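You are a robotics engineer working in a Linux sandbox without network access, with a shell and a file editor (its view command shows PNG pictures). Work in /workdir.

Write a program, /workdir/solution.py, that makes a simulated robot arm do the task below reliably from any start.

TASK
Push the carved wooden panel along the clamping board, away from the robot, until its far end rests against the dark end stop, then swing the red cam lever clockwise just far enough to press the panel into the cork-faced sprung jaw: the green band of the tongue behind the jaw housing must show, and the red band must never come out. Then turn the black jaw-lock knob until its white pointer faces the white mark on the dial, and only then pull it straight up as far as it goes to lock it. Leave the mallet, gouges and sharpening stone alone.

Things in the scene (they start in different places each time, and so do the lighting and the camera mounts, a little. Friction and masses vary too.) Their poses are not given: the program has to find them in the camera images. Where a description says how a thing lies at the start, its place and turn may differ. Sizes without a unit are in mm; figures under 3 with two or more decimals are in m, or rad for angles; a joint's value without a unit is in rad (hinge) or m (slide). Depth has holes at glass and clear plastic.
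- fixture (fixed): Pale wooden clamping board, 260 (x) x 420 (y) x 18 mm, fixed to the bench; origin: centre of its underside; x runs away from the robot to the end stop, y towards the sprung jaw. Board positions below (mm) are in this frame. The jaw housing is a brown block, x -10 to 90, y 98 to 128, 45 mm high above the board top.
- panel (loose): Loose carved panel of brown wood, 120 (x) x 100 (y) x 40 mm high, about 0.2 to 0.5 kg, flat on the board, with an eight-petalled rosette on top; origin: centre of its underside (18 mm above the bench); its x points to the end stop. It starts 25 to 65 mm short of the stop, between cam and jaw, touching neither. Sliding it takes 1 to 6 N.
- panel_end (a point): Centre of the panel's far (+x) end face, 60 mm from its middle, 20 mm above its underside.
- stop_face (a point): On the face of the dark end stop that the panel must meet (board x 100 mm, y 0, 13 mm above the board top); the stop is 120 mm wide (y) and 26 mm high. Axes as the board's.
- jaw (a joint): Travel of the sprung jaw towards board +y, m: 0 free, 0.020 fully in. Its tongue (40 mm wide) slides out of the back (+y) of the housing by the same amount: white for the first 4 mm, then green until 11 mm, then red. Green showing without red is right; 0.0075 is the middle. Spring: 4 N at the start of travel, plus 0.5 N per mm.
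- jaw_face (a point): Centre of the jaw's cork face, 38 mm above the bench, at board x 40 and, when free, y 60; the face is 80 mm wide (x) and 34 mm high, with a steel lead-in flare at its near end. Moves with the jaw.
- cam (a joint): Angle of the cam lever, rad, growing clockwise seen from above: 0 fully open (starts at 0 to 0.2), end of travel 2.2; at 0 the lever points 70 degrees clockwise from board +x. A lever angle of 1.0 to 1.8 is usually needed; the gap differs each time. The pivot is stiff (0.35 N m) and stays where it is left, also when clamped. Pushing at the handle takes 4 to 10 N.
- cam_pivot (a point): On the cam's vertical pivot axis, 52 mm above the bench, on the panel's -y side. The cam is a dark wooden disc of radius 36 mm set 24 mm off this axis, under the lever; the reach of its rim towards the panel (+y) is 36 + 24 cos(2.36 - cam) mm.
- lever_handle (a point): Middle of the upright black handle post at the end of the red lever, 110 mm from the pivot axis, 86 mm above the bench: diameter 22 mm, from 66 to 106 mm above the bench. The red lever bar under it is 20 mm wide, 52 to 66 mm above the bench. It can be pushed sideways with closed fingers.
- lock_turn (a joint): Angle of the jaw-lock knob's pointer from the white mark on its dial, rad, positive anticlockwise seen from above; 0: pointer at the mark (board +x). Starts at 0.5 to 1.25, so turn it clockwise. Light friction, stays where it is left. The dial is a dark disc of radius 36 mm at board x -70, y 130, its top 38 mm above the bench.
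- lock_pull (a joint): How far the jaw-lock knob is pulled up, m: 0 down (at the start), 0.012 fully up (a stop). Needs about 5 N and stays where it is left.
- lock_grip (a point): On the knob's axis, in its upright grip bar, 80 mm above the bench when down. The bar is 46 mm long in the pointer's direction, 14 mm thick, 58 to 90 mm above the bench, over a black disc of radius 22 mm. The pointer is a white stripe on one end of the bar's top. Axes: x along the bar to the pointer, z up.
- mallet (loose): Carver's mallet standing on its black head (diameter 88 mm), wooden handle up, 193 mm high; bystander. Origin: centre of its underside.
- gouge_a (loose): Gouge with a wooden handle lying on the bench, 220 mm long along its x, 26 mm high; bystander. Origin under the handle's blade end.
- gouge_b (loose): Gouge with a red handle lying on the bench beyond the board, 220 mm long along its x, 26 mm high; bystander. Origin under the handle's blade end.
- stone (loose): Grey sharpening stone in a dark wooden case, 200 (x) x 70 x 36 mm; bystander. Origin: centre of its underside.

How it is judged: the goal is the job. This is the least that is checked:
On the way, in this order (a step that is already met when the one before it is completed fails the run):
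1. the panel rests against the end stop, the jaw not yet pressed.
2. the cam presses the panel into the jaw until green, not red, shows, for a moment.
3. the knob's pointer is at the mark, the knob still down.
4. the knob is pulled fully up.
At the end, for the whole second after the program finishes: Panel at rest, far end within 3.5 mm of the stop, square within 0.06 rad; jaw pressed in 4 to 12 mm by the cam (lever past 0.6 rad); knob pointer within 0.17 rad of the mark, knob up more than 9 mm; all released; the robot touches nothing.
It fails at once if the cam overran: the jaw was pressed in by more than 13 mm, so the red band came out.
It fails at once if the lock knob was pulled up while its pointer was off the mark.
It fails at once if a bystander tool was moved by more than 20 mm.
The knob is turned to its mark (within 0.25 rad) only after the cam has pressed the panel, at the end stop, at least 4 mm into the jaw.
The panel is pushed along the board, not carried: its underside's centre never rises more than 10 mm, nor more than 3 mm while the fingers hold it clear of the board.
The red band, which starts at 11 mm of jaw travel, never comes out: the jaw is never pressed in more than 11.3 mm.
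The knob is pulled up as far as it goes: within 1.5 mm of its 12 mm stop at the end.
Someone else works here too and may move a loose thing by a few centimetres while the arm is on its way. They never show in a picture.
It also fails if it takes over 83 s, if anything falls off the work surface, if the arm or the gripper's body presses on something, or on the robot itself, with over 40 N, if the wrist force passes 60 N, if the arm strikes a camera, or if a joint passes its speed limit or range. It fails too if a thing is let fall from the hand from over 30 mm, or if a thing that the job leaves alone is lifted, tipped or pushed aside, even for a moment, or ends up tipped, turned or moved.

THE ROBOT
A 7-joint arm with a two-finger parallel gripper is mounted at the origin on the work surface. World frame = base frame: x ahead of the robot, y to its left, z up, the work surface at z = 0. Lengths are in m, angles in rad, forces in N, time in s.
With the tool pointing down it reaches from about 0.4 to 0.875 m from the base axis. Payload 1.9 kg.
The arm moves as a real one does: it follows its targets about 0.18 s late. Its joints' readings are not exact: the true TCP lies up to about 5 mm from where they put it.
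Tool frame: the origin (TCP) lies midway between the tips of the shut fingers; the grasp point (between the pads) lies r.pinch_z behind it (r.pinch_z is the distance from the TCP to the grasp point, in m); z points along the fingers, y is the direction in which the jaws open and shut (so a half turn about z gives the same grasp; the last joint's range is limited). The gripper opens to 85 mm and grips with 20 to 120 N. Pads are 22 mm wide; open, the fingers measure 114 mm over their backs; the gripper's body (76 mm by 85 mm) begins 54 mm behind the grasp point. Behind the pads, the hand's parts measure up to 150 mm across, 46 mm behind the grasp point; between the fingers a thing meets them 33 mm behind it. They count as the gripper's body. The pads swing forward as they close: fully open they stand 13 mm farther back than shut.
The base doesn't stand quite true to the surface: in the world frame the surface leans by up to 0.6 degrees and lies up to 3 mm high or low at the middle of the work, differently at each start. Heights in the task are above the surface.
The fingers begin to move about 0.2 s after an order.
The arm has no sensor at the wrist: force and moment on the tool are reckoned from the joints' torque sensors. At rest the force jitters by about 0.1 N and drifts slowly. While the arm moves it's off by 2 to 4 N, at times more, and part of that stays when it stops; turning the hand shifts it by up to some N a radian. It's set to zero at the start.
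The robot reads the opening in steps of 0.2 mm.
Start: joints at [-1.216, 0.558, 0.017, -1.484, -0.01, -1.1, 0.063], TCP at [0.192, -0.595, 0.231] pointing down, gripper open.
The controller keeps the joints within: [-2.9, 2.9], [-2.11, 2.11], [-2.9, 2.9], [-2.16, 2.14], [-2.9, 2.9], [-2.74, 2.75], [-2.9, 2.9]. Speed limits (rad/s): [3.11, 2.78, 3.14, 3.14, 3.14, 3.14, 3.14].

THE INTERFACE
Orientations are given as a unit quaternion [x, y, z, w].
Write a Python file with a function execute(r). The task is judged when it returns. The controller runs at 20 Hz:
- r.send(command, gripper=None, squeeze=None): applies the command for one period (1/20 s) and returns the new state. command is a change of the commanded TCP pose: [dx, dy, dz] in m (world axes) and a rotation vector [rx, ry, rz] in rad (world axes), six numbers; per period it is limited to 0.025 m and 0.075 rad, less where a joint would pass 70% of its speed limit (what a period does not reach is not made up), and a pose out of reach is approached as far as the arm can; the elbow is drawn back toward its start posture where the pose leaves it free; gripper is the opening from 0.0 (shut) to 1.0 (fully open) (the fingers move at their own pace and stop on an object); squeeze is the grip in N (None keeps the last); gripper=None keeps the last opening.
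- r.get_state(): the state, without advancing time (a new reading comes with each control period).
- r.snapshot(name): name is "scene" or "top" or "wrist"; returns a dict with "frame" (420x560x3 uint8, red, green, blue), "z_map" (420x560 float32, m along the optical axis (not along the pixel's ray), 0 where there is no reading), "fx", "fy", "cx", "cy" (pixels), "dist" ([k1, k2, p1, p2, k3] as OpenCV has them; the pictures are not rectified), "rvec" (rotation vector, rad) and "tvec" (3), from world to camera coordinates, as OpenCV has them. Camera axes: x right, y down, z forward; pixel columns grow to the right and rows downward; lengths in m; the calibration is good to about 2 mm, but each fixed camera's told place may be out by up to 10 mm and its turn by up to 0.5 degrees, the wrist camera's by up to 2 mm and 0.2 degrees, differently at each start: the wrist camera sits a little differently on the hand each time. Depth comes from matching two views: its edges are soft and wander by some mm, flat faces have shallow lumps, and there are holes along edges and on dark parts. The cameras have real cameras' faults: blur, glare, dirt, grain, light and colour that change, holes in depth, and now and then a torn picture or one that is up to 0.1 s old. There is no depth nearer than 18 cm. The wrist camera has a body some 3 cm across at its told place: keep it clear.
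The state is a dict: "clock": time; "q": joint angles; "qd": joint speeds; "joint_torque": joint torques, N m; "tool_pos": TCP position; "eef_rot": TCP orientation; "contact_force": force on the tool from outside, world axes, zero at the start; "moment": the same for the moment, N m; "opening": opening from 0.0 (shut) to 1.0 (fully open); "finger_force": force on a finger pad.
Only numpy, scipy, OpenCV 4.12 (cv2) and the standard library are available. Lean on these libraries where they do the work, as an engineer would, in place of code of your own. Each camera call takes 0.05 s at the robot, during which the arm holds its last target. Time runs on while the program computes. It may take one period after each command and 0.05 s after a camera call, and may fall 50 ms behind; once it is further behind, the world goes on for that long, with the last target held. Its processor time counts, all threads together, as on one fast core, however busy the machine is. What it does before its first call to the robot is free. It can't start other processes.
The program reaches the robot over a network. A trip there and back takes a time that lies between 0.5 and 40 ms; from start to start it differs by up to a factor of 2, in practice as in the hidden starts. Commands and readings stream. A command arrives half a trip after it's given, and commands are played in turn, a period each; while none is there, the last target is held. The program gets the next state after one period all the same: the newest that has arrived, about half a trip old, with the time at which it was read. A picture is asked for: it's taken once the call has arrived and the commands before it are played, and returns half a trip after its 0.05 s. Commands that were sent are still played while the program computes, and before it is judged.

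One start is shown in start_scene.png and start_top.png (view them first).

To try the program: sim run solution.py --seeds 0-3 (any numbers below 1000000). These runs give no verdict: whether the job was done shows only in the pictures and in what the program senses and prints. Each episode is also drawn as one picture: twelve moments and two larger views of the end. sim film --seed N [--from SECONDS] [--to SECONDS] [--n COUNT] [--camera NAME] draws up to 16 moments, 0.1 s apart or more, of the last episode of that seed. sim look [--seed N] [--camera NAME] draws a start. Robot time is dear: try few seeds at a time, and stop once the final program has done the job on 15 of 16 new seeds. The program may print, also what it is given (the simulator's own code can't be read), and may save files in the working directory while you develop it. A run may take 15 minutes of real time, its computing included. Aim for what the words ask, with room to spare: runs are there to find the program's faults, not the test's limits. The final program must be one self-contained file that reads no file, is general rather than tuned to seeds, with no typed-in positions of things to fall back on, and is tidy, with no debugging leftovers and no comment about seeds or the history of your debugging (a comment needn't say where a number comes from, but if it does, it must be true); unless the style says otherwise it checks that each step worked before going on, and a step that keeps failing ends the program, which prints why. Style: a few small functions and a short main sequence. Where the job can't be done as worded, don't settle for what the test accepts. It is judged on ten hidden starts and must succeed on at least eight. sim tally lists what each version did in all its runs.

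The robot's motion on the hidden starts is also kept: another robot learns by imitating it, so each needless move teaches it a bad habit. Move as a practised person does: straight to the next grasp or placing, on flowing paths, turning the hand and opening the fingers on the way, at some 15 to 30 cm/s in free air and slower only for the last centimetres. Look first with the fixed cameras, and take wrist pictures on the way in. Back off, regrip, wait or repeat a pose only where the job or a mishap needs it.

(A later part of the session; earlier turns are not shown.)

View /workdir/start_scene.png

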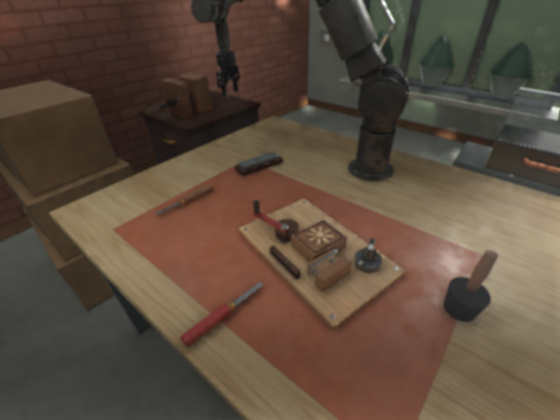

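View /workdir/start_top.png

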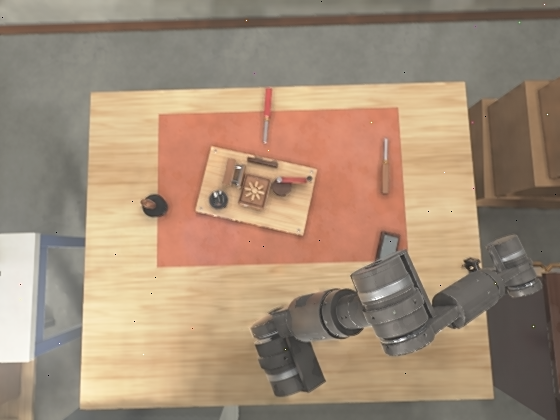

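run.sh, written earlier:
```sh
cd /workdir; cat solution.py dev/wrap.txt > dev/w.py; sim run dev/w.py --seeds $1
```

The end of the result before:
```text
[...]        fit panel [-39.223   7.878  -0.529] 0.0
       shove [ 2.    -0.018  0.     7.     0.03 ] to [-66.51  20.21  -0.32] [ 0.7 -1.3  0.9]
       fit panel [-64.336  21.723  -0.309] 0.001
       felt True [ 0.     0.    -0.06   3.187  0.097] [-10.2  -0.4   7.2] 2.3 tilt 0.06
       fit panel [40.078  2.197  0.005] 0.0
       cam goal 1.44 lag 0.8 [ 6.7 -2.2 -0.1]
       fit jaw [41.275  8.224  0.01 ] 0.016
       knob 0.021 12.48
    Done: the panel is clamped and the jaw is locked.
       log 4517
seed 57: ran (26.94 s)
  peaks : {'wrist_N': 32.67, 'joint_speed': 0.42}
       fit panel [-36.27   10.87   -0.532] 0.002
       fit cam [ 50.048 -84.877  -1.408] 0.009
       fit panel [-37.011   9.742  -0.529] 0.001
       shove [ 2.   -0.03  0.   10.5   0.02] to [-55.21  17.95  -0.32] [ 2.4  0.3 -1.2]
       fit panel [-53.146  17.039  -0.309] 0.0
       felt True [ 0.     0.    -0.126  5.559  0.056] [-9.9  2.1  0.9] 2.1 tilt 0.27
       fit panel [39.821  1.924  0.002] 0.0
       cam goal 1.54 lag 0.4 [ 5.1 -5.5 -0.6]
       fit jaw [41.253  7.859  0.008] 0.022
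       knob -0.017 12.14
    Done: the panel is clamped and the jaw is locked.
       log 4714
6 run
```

```bash
cd /workdir && cat -n solution.py; cat dev/run.sh; cat dev/wrap.txt
```

```text
     1	"""Push the panel to the end stop, clamp it with the cam, then turn and pull the lock knob.
     2	
     3	The top camera finds the board roughly. Everything else is measured by fitting the parts'
     4	known outlines to the wrist camera's depth. Unless named otherwise, positions are in the
     5	board's frame, in m, and angles are anticlockwise from the board's x.
     6	"""
     7	from typing import NamedTuple
     8	
     9	import cv2
    10	import numpy as np
    11	from scipy.interpolate import BSpline
    12	from scipy.optimize import least_squares
    13	from scipy.spatial.transform import Rotation
    14	from scipy.special import expit
    15	
    16	# The robot
    17	DT = 0.05
    18	FREE_SPEED, ACCELERATION = 0.27, 0.7
    19	PAD_HALF_WIDTH, FINGER_THICKNESS, PAD_FRICTION = 0.011, 0.0135, 0.6
    20	PUSH_OPENING, FINGER_SPREAD = 0.65, 0.030  # at this opening the pads are this far to either side
    21	KNOB_OPENING = 0.45
    22	GRIP_FORCE, FORCE_LIMIT = 25.0, 30.0
    23	COMPLIANCE = 0.0001  # m/N
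    24	SHOULDER_Z, WRIST_NEAREST = 0.30, 0.43  # the elbow folds little further than this, shoulder to wrist
    25	HAND_LENGTH, MOST_LEAN = 0.303, 0.5  # from the wrist to the grasp point
    26	HAND_NEAREST = WRIST_NEAREST - HAND_LENGTH * np.sin(MOST_LEAN)
    27	
    28	# The fixture
    29	BOARD_TOP, STOP_X, JAW_X, JAW_Y = 0.018, 0.100, 0.040, 0.060
    30	PANEL_HALF_X, PANEL_HALF_Y, PANEL_TOP = 0.060, 0.050, 0.058
    31	CAM_RADIUS, CAM_THROW, CAM_PEAK = 0.036, 0.024, 2.36
    32	LEVER_OPEN, LEVER_LENGTH, POST_RADIUS = np.radians(-70), 0.110, 0.011
    33	JAW_LEAST, JAW_GOAL, JAW_RED = 0.005, 0.0075, 0.011
    34	KNOB_XY, KNOB_TOP, KNOB_STROKE, DIAL_RADIUS = np.array([-0.070, 0.130]), 0.090, 0.012, 0.036
    35	
    36	# The job
    37	PUSH_Z, LEVER_Z, GRIP_Z, TRAVEL_Z = 0.056, 0.099, 0.086, 0.205  # of the grasp point
    38	HOME_X = STOP_X - PANEL_HALF_X
    39	LANDING_GAP = 0.009  # from the panel, for a finger that comes down among the fixture's parts
    40	ATTEMPTS, MOST_PUSHES = 3, 8
    41	
    42	
    43	class StepFailed(Exception):
    44	    """A step did not work; the message says why."""
    45	
    46	
    47	def require(condition, reason):
    48	    if not condition:
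    49	        raise StepFailed(reason)
    50	
    51	
    52	# ---------------------------------------------------------------- geometry
    53	
    54	def turn(angle):
    55	    return Rotation.from_rotvec([0, 0, angle])
    56	
    57	
    58	def heading(angle):
    59	    return np.array([np.cos(angle), np.sin(angle)])
    60	
    61	
    62	def seen_from(pose, xy):
    63	    """Coordinates x, y of points in the frame of a planar pose (x, y, angle)."""
    64	    (c, s), x, y = heading(pose[2]), xy[..., 0] - pose[0], xy[..., 1] - pose[1]
    65	    return c * x + s * y, c * y - s * x
    66	
    67	
    68	def box(x0, x1, y0, y1):
    69	    return lambda x, y: np.maximum(np.maximum(x0 - x, x - x1), np.maximum(y0 - y, y - y1))
    70	
    71	
    72	def disc(centre, radius):
    73	    return lambda x, y: np.hypot(x - centre[0], y - centre[1]) - radius
    74	
    75	
    76	class Frame:
    77	    """A pose in the world."""
    78	
    79	    def __init__(self, origin, rotation):
    80	        self.origin, self.rotation = np.asarray(origin, float), rotation
    81	
    82	    def to_world(self, points):
    83	        return np.asarray(points) @ self.rotation.as_matrix().T + self.origin
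    84	
    85	    def from_world(self, points):
    86	        return (points - self.origin) @ self.rotation.as_matrix()
    87	
    88	    def moved(self, shift, rotation):
    89	        return Frame(self.to_world(shift), self.rotation * rotation)
    90	
    91	
    92	# A part is a list of faces: (signed distance to the outline, height of the top, a height part
    93	# way down its side). Lever and cam are in the frame of the pivot, with x along the lever.
    94	CAM_CENTRE = CAM_THROW * heading(np.pi / 2 + CAM_PEAK - LEVER_OPEN)
    95	BOARD = (box(-0.13, 0.13, -0.21, 0.21), BOARD_TOP, 0.009)
    96	HOUSING = (box(-0.01, 0.09, 0.098, 0.128), 0.063, 0.050)
    97	STOP = (box(STOP_X, STOP_X + 0.016, -0.06, 0.06), 0.044, 0.031)
    98	DIAL = (disc(KNOB_XY, DIAL_RADIUS), 0.038, 0.028)
    99	FIXTURE = [BOARD, HOUSING, STOP, DIAL]
   100	PANEL = [(box(-PANEL_HALF_X, PANEL_HALF_X, -PANEL_HALF_Y, PANEL_HALF_Y), PANEL_TOP, 0.048)]
   101	CAM = [(disc(CAM_CENTRE, CAM_RADIUS), 0.052, 0.036),
   102	       (box(-0.012, LEVER_LENGTH, -0.01, 0.01), 0.066, 0.059)]
   103	JAW = [(box(-0.04, 0.04, 0, 0.074), 0.055, 0.040), (box(-0.02, 0.02, 0.1, 0.128), 0.054, 0.040)]
   104	
   105	
   106	# ---------------------------------------------------------------- seeing
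   107	
   108	class Picture:
   109	    """One camera picture with its calibration."""
   110	
   111	    def __init__(self, shot):
   112	        self.rgb, self.depth = shot["frame"], shot["z_map"]
   113	        self.matrix = np.array([[shot["fx"], 0, shot["cx"]], [0, shot["fy"], shot["cy"]], [0, 0, 1]])
   114	        self.dist = np.array(shot["dist"], float)
   115	        to_world = Rotation.from_rotvec(np.ravel(shot["rvec"])).inv()
   116	        self.camera = Frame(-to_world.apply(np.ravel(shot["tvec"])), to_world)
   117	
   118	    def sample(self, image, points):
   119	        """Values of an image at a grid of world points."""
   120	        local = self.camera.from_world(points)
   121	        ray = local[..., :2] / local[..., 2:]
   122	        ray *= 1 + self.dist[0] * (ray ** 2).sum(-1, keepdims=True)
   123	        pixels = ray * self.matrix.diagonal()[:2] + self.matrix[:2, 2]
   124	        return cv2.remap(image, pixels.astype("f4"), None, cv2.INTER_NEAREST)
   125	
   126	    def cloud(self):
   127	        """World points of every second pixel that has a depth."""
   128	        rows, cols = 2 * np.array(np.nonzero(self.depth[::2, ::2] > 0))
   129	        require(len(rows) > 5000, "the picture has too little depth")
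   130	        rays = cv2.undistortPoints(np.c_[cols, rows].astype("f4")[:, None], self.matrix, self.dist)[:, 0]
   131	        return self.camera.to_world(np.c_[rays, np.ones(len(rays))] * self.depth[rows, cols, None])
   132	
   133	
   134	def grid(x0, x1, y0, y1, step, z):
   135	    x, y = np.meshgrid(np.arange(x0, x1, step), np.arange(y0, y1, step), indexing="ij")
   136	    return np.dstack([x, y, np.full_like(x, z)])
   137	
   138	
   139	def find_board(picture):
   140	    """Rough board frame: match a template of its heights and shades to the top view."""
   141	    level = 0.035
   142	    bench, patch = grid(0.2, 1.0, -0.6, 0.6, 0.005, level), grid(-0.2, 0.2, -0.26, 0.26, 0.005, level)
   143	    shade = picture.sample(cv2.blur(picture.rgb[..., 1].astype("f4"), (2, 2)), bench)
   144	    depth, eye_z = picture.sample(picture.depth, bench), picture.camera.origin[2]
   145	    height = eye_z + (level - eye_z) * depth / picture.camera.from_world(bench)[..., 2]
   146	    height = cv2.medianBlur(np.where(height < 0.13, height.clip(-0.01, 0.07), 0).astype("f4"), 3)
   147	    matches = []
   148	    for yaw in np.arange(-0.7, 0.71, 0.04):
   149	        x, y = seen_from((0, 0, yaw), patch)
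   150	        heights, shades = np.zeros(x.shape, "f4"), np.full(x.shape, 0.55, "f4")
   151	        for (outline, top, _), tone in zip(FIXTURE + PANEL, (1.0, 0.55, 0.35, 0.2, 0.6)):
   152	            inside = outline(x, y) < 0
   153	            heights[inside], shades[inside] = top, tone
   154	        score = (cv2.matchTemplate(height, heights, cv2.TM_CCOEFF_NORMED)
   155	                 + cv2.matchTemplate(shade, shades, cv2.TM_CCOEFF_NORMED)) / 2
   156	        matches.append((score.max(), yaw, np.unravel_index(score.argmax(), score.shape)))
   157	    score, yaw, corner = max(matches)
   158	    require(score > 0.4, "the top camera does not show the board")
   159	    return Frame(bench[corner] - patch[0, 0], turn(yaw))
   160	
   161	
   162	class View:
   163	    """A wrist picture's depth as points in the board's frame."""
   164	
   165	    def __init__(self, picture, board):
   166	        self.picture, self.world = picture, picture.cloud()
   167	        self.place(board)
   168	
   169	    def place(self, board):
   170	        self.board = board
   171	        self.points, self.eye = board.from_world(self.world), board.from_world(self.picture.camera.origin)
   172	
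   173	    def level(self):
   174	        """Refine the board's height and lean from its top."""
   175	        points = self.points[::3]
   176	        points = points[BOARD[0](points[:, 0], points[:, 1]) < -0.01]
   177	        terms, plane = np.c_[points[:, :2], np.ones(len(points))], [0, 0, BOARD_TOP]
   178	        for tolerance in (0.012, 0.005, 0.002):
   179	            flat = abs(points[:, 2] - terms @ plane) < tolerance
   180	            require(flat.sum() > 300, "the wrist camera does not show the board")
   181	            plane = np.linalg.lstsq(terms[flat], points[flat, 2], rcond=None)[0]
   182	        self.place(self.board.moved([0, 0, plane[2] - BOARD_TOP], Rotation.from_rotvec([plane[1], -plane[0], 0])))
   183	        return self
   184	
   185	    def align(self):
   186	        """Refine the board's whole pose from the fixed parts."""
   187	        tongue = box(0.015, 0.065, 0.12, 0.145)
   188	        x, y, yaw = self.level().fit("board", FIXTURE, (0, 0, 0), (0.012, 0.005, 0.002, 0.0008),
   189	                                     region=lambda x, y: -tongue(x, y))
   190	        self.place(self.board.moved([x, y, 0], turn(yaw)))
   191	        return self
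   192	
   193	    def fit(self, name, faces, pose, blurs=(0.005, 0.002, 0.0008), region=box(-1, 1, -1, 1)):
   194	        """Planar pose at which a part's outlines match the steps in the depth, coarse to fine."""
   195	        sights = []
   196	        for outline, top, side in faces:
   197	            points = self.points[self.points[:, 2] < top + 0.006]
   198	            rays = points - self.eye
   199	            crossings = self.eye[:2] + rays[:, :2] / rays[:, 2:] * (np.array([top, side]) - self.eye[2])[:, None, None]
   200	            near = abs(outline(*seen_from(pose, crossings[0]))) < 6 * blurs[0]
   201	            near &= region(*crossings[0].T) < 0
   202	            sights.append((outline, crossings[:, near], points[near, 2] > side))
   203	        for blur in blurs:
   204	            edges = []
   205	            for outline, crossings, hit in sights:
   206	                near = np.flatnonzero(abs(outline(*seen_from(pose, crossings)).min(0)) < 3 * blur + 0.001)
   207	                near = near[::max(1, int(blur / 0.001))]
   208	                edges.append((outline, crossings[:, near], hit[near]))
   209	            require(sum(hit.sum() for _, _, hit in edges) > 30, f"the {name} is not in view")
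   210	            result = least_squares(
   211	                lambda p: np.concatenate([expit(-outline(*seen_from(p, crossings)).min(0) / blur) - hit
   212	                                          for outline, crossings, hit in edges]),
   213	                pose, x_scale=[1, 1, 10], xtol=1e-3, ftol=1e-4, max_nfev=12)
   214	            pose = result.x
   215	        misfit = np.mean(abs(result.fun) > 0.9)
   216	        print('   fit', name, (pose*[1000,1000,1]).round(3), round(misfit,3))  #DBG
   217	        require(misfit < 0.11, f"the {name} does not match its outline")
   218	        return pose
   219	
   220	    def middle(self, name, region, top):
   221	        """Middle of the points in a region that lie at a given height."""
   222	        x, y, z = self.points.T
   223	        found = (region(x, y) < 0) & (abs(z - top) < 0.0025)
   224	        require(found.sum() > 30, f"the {name} is not in view")
   225	        return np.median(self.points[found, :2], axis=0)
   226	
   227	    def panel(self):
   228	        """The panel's x, y and turn: a search over a map of its height, then a fit."""
   229	        step, (outline, top, _) = 0.004, PANEL[0]
   230	        cells, patch = grid(-0.22, 0.16, -0.2, 0.16, step, 0), grid(-0.088, 0.089, -0.088, 0.089, step, 0)
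   231	        x, y, z = self.points.T
   232	        votes = 1.0 * (abs(z - top - 0.001) < 0.003) - (z < top - 0.012)
   233	        bins = [np.r_[axis, axis[-1] + step] - step / 2 for axis in (cells[:, 0, 0], cells[0, :, 1])]
   234	        seen = np.sign(np.histogram2d(x, y, bins, weights=votes)[0]).astype("f4")
   235	        matches = []
   236	        for yaw in np.arange(-np.pi / 2, np.pi / 2, 0.1):
   237	            distance = outline(*seen_from((0, 0, yaw), patch))
   238	            score = cv2.matchTemplate(seen, (1.0 * (distance < 0) - 0.5 * (abs(distance - 0.005) < 0.005)).astype("f4"), cv2.TM_CCORR)
   239	            matches.append((score.max(), yaw, np.unravel_index(score.argmax(), score.shape)))
   240	        _, yaw, corner = max(matches)
   241	        return self.fit("panel", PANEL, (*(cells[corner] - patch[0, 0])[:2], yaw), (0.002, 0.0008))
   242	
   243	    def cam(self):
   244	        """The pivot's x, y and the lever's direction."""
   245	        centre = self.middle("cam", box(-0.05, 0.13, -0.21, -0.065), CAM[0][1])
   246	        bar = self.middle("lever", lambda x, y: y + 0.12, CAM[1][1]) - centre
   247	        pivot = centre - turn(LEVER_OPEN).apply([*CAM_CENTRE, 0])[:2]
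   248	        bar = bar + centre - pivot
   249	        return self.fit("cam", CAM, (*pivot, np.arctan2(bar[1], bar[0])))
   250	
   251	    def jaw(self):
   252	        """The jaw's travel, from its back and the tip of its tongue."""
   253	        return self.fit("jaw", JAW, (JAW_X, JAW_GOAL, 0), region=box(0.01, 0.1, JAW_Y + 0.008, 0.16))[1]
   254	
   255	    def knob(self):
   256	        """The knob's turn from the mark, and how far it is pulled up."""
   257	        x, y, z = self.points.T
   258	        bar = self.points[(disc(KNOB_XY, 0.026)(x, y) < 0) & (z > KNOB_TOP - 0.004) & (z < KNOB_TOP + 0.02)]
   259	        require(len(bar) > 40, "the knob is not in view")
   260	        top = np.median(bar[bar[:, 2] > np.percentile(bar[:, 2], 80) - 0.002, 2])
   261	        x, y = (bar[abs(bar[:, 2] - top) < 0.002, :2] - KNOB_XY).T
   262	        angle = np.angle(np.sum((x + 1j * y) ** 2)) / 2  # the bar's long axis
   263	        return (angle + 1) % np.pi - 1, top - KNOB_TOP
   264	
   265	
   266	def look(r, camera, measure):
   267	    """Apply measure to a fresh picture; a spoilt picture is taken again."""
   268	    for retries_left in (2, 1, 0):
   269	        try:
   270	            return measure(Picture(r.snapshot(camera)))
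   271	        except StepFailed as e:
   272	            print('   retry', e)  #DBG
   273	            if not retries_left:
   274	                raise
   275	
   276	
   277	# ---------------------------------------------------------------- planning pushes
   278	# A panel that lies askew is too wide to grip, so it is steered by pushes on its sides.
   279	# In this section places are complex numbers, x + iy.
< truncated lines 280-480 >
...():
   481	                return True
   482	            if np.linalg.norm(self.force) > FORCE_LIMIT:
   483	                self.step(self.position)
   484	                raise StepFailed("the hand ran into something")
   485	        return False
   486	
   487	    def settle(self):
   488	        """Let the hand catch up with its target."""
   489	        for _ in range(10):
   490	            self.step(self.aim)
   491	            if np.linalg.norm(self.position - self.aim) < 0.004 and np.abs(self.state["qd"]).max() < 0.04:
   492	                break
   493	
   494	    def back_off(self, direction):
   495	        """Leave a contact level, so that the fingers do not drag the thing up with them."""
   496	        start, away = self.position, np.r_[direction, 0]
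   497	        for count in range(1, 20):
   498	            self.step(start + min(0.004 * count, 0.012) * away)
   499	            if (self.position - start) @ away > 0.002:
   500	                break
   501	
   502	    def comply(self, z, rotation=None, opening=None):
   503	        """One period at a given height, giving way to sideways force."""
   504	        self.step([*(self.position[:2] + COMPLIANCE * self.force[:2]), z], rotation, opening)
   505	
   506	    def set_fingers(self, opening, seconds):
   507	        z = self.position[2]
   508	        for _ in range(round(seconds / DT)):
   509	            self.comply(z, opening=opening)
   510	
   511	    def over(self, *points):
   512	        """Waypoints that first rise clear of the fixture if the hand is down among its parts."""
   513	        x, y, z = self.aim
   514	        return ([[x, y, z + 0.03], [x, y, TRAVEL_Z - 0.02]] if z < 0.13 else []) + list(points)
   515	
   516	
   517	def paced(curve, speed, first, last, least_time=0.0):
   518	    """Rows of a curve, one a period, for a smooth run along its first three columns."""
   519	    steps = np.linalg.norm(np.diff(curve[:, :3], axis=0), axis=1)
   520	    along = np.r_[0, steps.cumsum()]
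   521	    squares = np.minimum(first ** 2 + 2 * ACCELERATION * along, last ** 2 + 2 * ACCELERATION * (along[-1] - along))
   522	    speeds = np.sqrt(squares).clip(0.002, speed)
   523	    times = np.r_[0, (2 * steps / (speeds[1:] + speeds[:-1])).cumsum()]
   524	    moments = np.linspace(0, times[-1], max(1, round(max(times[-1], least_time) / DT)) + 1)[1:]
   525	    return np.transpose([np.interp(moments, times, column) for column in curve.T])
   526	
   527	
   528	def ease(share):
   529	    return share * share * (3 - 2 * share)
   530	
   531	
   532	# ---------------------------------------------------------------- the job
   533	
   534	def inspect(arm, measure):
   535	    """Come to rest, refresh the board's pose from a wrist picture and measure something in it."""
   536	    def aligned(picture):
   537	        view = View(picture, arm.board).align()
   538	        return view.board, measure(view)
   539	
   540	    arm.settle()
   541	    arm.board, result = look(arm.r, "wrist", aligned)
   542	    return result
   543	
   544	
   545	def survey(arm):
   546	    """Measure the panel, the cam and the knob's turn from above the board."""
   547	    arm.follow(arm.path([[0.03, -0.01, 0.29]], arm.facing(0)), PUSH_OPENING)
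   548	    return inspect(arm, lambda view: (view.panel(), view.cam(), view.knob()[0]))
   549	
   550	
   551	def behind_handle(cam, lever, gap, z=LEVER_Z):
   552	    """Where the tool stands with a finger's back a gap short of the lever's handle."""
   553	    return [*(cam[:2] + LEVER_LENGTH * heading(lever)
   554	              + (POST_RADIUS + FINGER_THICKNESS + gap) * heading(lever + np.pi / 2)), z]
   555	
   556	
   557	def path_to_handle(arm, cam):
   558	    """The way to just behind the handle, arriving with a finger's back towards it."""
   559	    lever = cam[2]
   560	    points = arm.over(behind_handle(cam, lever, 0.025, TRAVEL_Z), behind_handle(cam, lever, 0.022),
   561	                      behind_handle(cam, lever, 0.012))
   562	    return arm.path(points, arm.facing(min(lever + np.pi, 1.45), points[-1]), last=0.04)
   563	
   564	
   565	def look_at_panel(arm, panel):
   566	    """Measure the panel afresh from above, on the way to the next push."""
   567	    yaw = np.clip(arm.yaw, -0.8, 0.8)
   568	    point = [*(panel[:2] - 0.03 * heading(yaw)), 0.18]
   569	    flowing = arm.aim[2] > point[2] and abs(panel[2]) < 0.1  # a plain push leaves room for a picture's lag
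   570	    arm.follow(arm.path(arm.over(point), arm.facing(yaw, point), last=0.12 if flowing else 0))
   571	    if not flowing:
   572	        arm.settle()
   573	    return look(arm.r, "wrist", lambda picture: View(picture, arm.board).level().panel())
   574	
   575	
   576	def hand_course(push, panel, gap):
   577	    """Rows of the hand's x, y, z and yaw, from a gap short of the panel to the end of a push."""
   578	    places, yaws = push.carry(complex(*panel[:2]), panel[2], np.r_[np.zeros(5), np.linspace(0, 1, 30)])
   579	    hand = push.hand(places, yaws, np.r_[np.linspace(gap, 0, 6), np.zeros(29)])
   580	    return np.c_[hand.real, hand.imag, np.full(len(hand), PUSH_Z), yaws]
   581	
   582	
   583	def shove(arm, push, panel):
   584	    """Steer the panel with shut fingers. Returns where it should then lie."""
   585	    course = hand_course(push, panel, LANDING_GAP)
   586	    course[:, 3] -= np.round(course[:, 3].mean() / (np.pi / 2)) * np.pi / 2  # any side of the fingers will do
   587	    x, y, z, yaw = course[0]
   588	    arm.follow(arm.path([[x, y, 0.14], [x, y, 0.1]], arm.facing(yaw, course[0, :3]), last=0.08), 0)
   589	    arm.follow(arm.path([[x, y, z]], speed=0.08, first=0.08))
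   590	    arm.settle()
   591	    arm.tare()
   592	    mark('shove')  #DBG
   593	    arm.follow([(row[:3], arm.facing(row[3], row[:3])) for row in paced(course, 0.06, 0, 0)],
   594	               until=lambda: np.linalg.norm(arm.force[:2]) > 14)
   595	    arm.settle()
   596	    mark('shoved')  #DBG
   597	    place, yaw = push.carry(complex(*panel[:2]), panel[2])
   598	    print('   shove', np.round(push,3), 'to', np.round([place.real*1e3, place.imag*1e3, yaw],2), arm.force.round(1))  #DBG
   599	    arm.back_off(-heading(yaw + push.face * np.pi / 2))
   600	    return np.array([place.real, place.imag, yaw])
   601	
   602	
   603	def push_home(arm, push, panel):
   604	    """Take the panel into the lane and along it with two fingers. True if it was felt to meet the stop."""
   605	    course = hand_course(push, panel, 0.02)
   606	    start, y, home = course[0, :3], course[-1, 1], HOME_X - PANEL_HALF_X - PAD_HALF_WIDTH
   607	    down = [start + [0, 0, 0.08], start + [0, 0, 0.04], start, course[2, :3]]
   608	    arm.follow(arm.path(down, arm.facing(panel[2], start), speed=0.18, first=0.05, last=0.05), PUSH_OPENING)
   609	    arm.tare()
   610	    mark('push')  #DBG
   611	    course = course[2:][(course[2:, 0] < home - 0.006) | (np.arange(len(course) - 2) == 0)]
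   612	    course = np.vstack([course, np.linspace(course[-1], [home - 0.005, y, PUSH_Z, 0], 30)])
   613	    slide = [(row[:3], arm.facing(row[3], start)) for row in paced(course, 0.06, 0.05, 0.012)]
   614	    felt = arm.follow(slide, until=lambda: arm.force[0] < -16)
   615	    if not felt:
   616	        arm.tare()
   617	        mark('creep')  #DBG
   618	        creep = arm.path([[home + 0.012, y, PUSH_Z]], speed=0.012, first=0.012)
   619	        felt = arm.follow(creep, until=lambda: arm.force[0] < -9)
   620	    short = home - arm.position[0]
   621	    mark('felt')  #DBG
   622	    print('   felt', felt, np.round(push,3), arm.force.round(1), round(short*1000,1), 'tilt', np.arccos(-arm.hand.rotation.apply([0,0,1])[2]).round(2))  #DBG
   623	    arm.back_off([-1, 0])
   624	    return felt and abs(short) < 0.006
   625	
   626	
   627	def look_in_passing(arm, cam):
   628	    """Go to the lever's handle. Returns the panel's pose in a picture taken on the way, if it shows it."""
   629	    path = iter(path_to_handle(arm, cam))
   630	    arm.follow(path, until=lambda: arm.position[2] > 0.085)  # the pads swing down as they close
   631	    arm.follow(path, 0, until=lambda: arm.position[2] > 0.17)
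   632	    picture = Picture(arm.r.snapshot("wrist"))
   633	    arm.follow(path)
   634	    try:
   635	        return View(picture, arm.board).align().panel()
   636	    except StepFailed:
   637	        print('   no passing view')  #DBG
   638	        return None
   639	
   640	
   641	def seat_panel(arm, panel, cam):
   642	    """Straighten the panel if need be, and push it against the end stop."""
   643	    planner = Planner(arm.board, cam)
   644	    for _ in range(MOST_PUSHES):
   645	        panel = look_at_panel(arm, panel)
   646	        push, enters_lane = planner.next_push(panel)
   647	        if not enters_lane:
   648	            panel = shove(arm, push, panel)
   649	            continue
   650	        seated = push_home(arm, push, panel)
   651	        seen = look_in_passing(arm, cam)
   652	        if seen is not None:
   653	            panel, seated = seen, HOME_X - seen[0] < 0.0025 and abs(seen[2]) < 0.05
   654	        if seated:
   655	            return
   656	    raise StepFailed("the panel does not reach the end stop")
   657	
   658	
   659	def lever_for(cam, travel):
   660	    """Direction of the lever at which the cam presses the jaw in by a given travel."""
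   661	    cosine = (JAW_Y + travel - 2 * PANEL_HALF_Y - cam[1] - CAM_RADIUS) / CAM_THROW
   662	    require(abs(cosine) < 0.98, "the cam cannot press the jaw in far enough")
   663	    return LEVER_OPEN - CAM_PEAK + np.arccos(cosine)
   664	
   665	
   666	def clamp(arm, cam, knob_turn):
   667	    """Swing the lever to the angle the geometry gives, and check the jaw on the way to the knob."""
   668	    wanted = JAW_GOAL
   669	    for attempt in range(ATTEMPTS):
   670	        if attempt:
   671	            arm.follow(path_to_handle(arm, cam))
   672	        lever = lever_for(cam, wanted)
   673	        arm.tare()
   674	        mark('swing')  #DBG
   675	        arc = [behind_handle(cam, angle, 0) for angle in np.linspace(cam[2], lever, 16)]
   676	        arm.follow(arm.path(arc, arm.facing(lever + np.pi, arc[-1]), speed=0.1, first=0.04, last=0.02))
   677	        # The arm yields under the load, so the swing ends on where the hand is, not its target.
   678	        back = heading(lever + np.pi / 2)
   679	        arm.follow(arm.path([behind_handle(cam, lever, -0.009)], speed=0.012, first=0.012),
   680	                   until=lambda: (arm.position - arc[-1])[:2] @ back < 0.001)
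   681	        mark('swung')  #DBG
   682	        print('   cam goal', round(LEVER_OPEN - lever,2), 'lag', round(1000*(arm.position - arc[-1])[:2] @ back,1), arm.force.round(1))  #DBG
   683	        arm.back_off(back)
   684	        arm.follow(arm.path(arm.over([-0.005, 0.085, TRAVEL_Z + 0.015]), arm.facing(knob_turn)))
   685	        travel = inspect(arm, View.jaw)
   686	        require(travel < JAW_RED, "the cam overran: the red band is out")
   687	        if travel > JAW_LEAST:
   688	            return
   689	        cam, wanted = np.r_[cam[:2], lever], wanted + min(JAW_GOAL - travel, 0.004)
   690	    raise StepFailed("the green band does not come out")
   691	
   692	
   693	def grip_knob(arm, knob_turn, raised):
   694	    """Come down astride the knob's bar and close on it. True if the bar is between the pads."""
   695	    down = [[*KNOB_XY, 0.16], [*KNOB_XY, 0.13], [*KNOB_XY, GRIP_Z + raised]]
   696	    arm.follow(arm.path(down, arm.facing(knob_turn)), KNOB_OPENING)
   697	    arm.settle()
   698	    arm.tare()
   699	    mark('grip')  #DBG
   700	    arm.set_fingers(0, 0.45)
   701	    return 0.1 < arm.state["opening"] < 0.25
   702	
   703	
   704	def turn_knob(arm, knob_turn):
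   705	    """Turn the held knob to the mark without raising it. True if it got there."""
   706	    z, count = arm.aim[2], 4 + round(1.2 * abs(knob_turn) / DT)
   707	    for share in np.arange(1, count + 12) / count:
   708	        arm.comply(z, arm.facing(knob_turn * (1 - ease(min(share, 1)))))
   709	        if share >= 1 and abs(arm.yaw) < 0.03:
   710	            return True
   711	    return False
   712	
   713	
   714	def pull_knob(arm, stroke):
   715	    """Pull the held knob up, slowly at the end, until its stop is felt."""
   716	    z = arm.aim[2]
   717	    top = z + stroke
   718	    while z < top + 0.012:
   719	        z += DT * (0.03 if z < top else 0.008)
   720	        arm.comply(z)
   721	        if arm.force[2] < (-10 if arm.position[2] > top - 0.001 else -25):
   722	            break
   723	
   724	
   725	def lock(arm, knob_turn):
   726	    """Lock the jaw with the knob, and check the knob once the hand has risen from it."""
   727	    raised = 0.0
   728	    for _ in range(ATTEMPTS):
   729	        if grip_knob(arm, knob_turn, raised) and turn_knob(arm, knob_turn):
   730	            pull_knob(arm, KNOB_STROKE - raised)
   731	        arm.set_fingers(KNOB_OPENING, 0.35)
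   732	        arm.follow(arm.path([[*KNOB_XY, TRAVEL_Z]]))
   733	        knob_turn, raised = inspect(arm, View.knob)
   734	        print('   knob', round(knob_turn,3), round(raised*1000,2))  #DBG
   735	        if abs(knob_turn) < 0.12 and raised > KNOB_STROKE - 0.001:
   736	            return
   737	    raise StepFailed("the knob is not fully up at its mark")
   738	
   739	
   740	def execute(r):
   741	    try:
   742	        arm = Arm(r, look(r, "top", find_board))
   743	        panel, cam, knob_turn = survey(arm)
   744	        seat_panel(arm, panel, cam)
   745	        clamp(arm, cam, knob_turn)
   746	        lock(arm, knob_turn)
   747	        print("Done: the panel is clamped and the jaw is locked.")
   748	    except StepFailed as reason:
   749	        print(f"Stopped: {reason}.")
cd /workdir; cat solution.py dev/wrap.txt > dev/w.py; sim run dev/w.py --seeds $1 > dev/o.txt; grep -v -e printed -e drawn -e "fit board" dev/o.txt | sed "s/(forces.*limit)//"

import pickle,os,time,traceback
LOG={'s':[],'p':[],'m':[]}
def mark(n): LOG['m'].append((n,len(LOG['s'])))
_step=Arm.step
def step(self,*a,**k):
    _step(self,*a,**k); LOG['s'].append(dict(self.state,pos=self.position,aim=self.aim,F=self.force,yaw=(self.board.rotation.inv()*Rotation.from_quat(self.state['eef_rot'])).as_euler('xyz')[2],board=(self.board.origin,self.board.rotation.as_quat())))
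Arm.step=step
class Rec:
    def __init__(s,r): s.r=r
    def __getattr__(s,n): return getattr(s.r,n)
    def snapshot(s,n):
        c=s.r.snapshot(n); LOG['p'].append((n,len(LOG['s']),c)); return c
_ex=execute
def execute(r):
    np.set_printoptions(suppress=True,linewidth=200)
    try: _ex(Rec(r))
    except Exception: print(traceback.format_exc())
    LOG['end']=r.snapshot('wrist')
    tag='%04d'%(int(LOG['p'][0][2]['frame'].sum())%10000); print('   log',tag)
    pickle.dump(LOG,open('/workdir/dev/L%s.pkl'%tag,'wb'))
```

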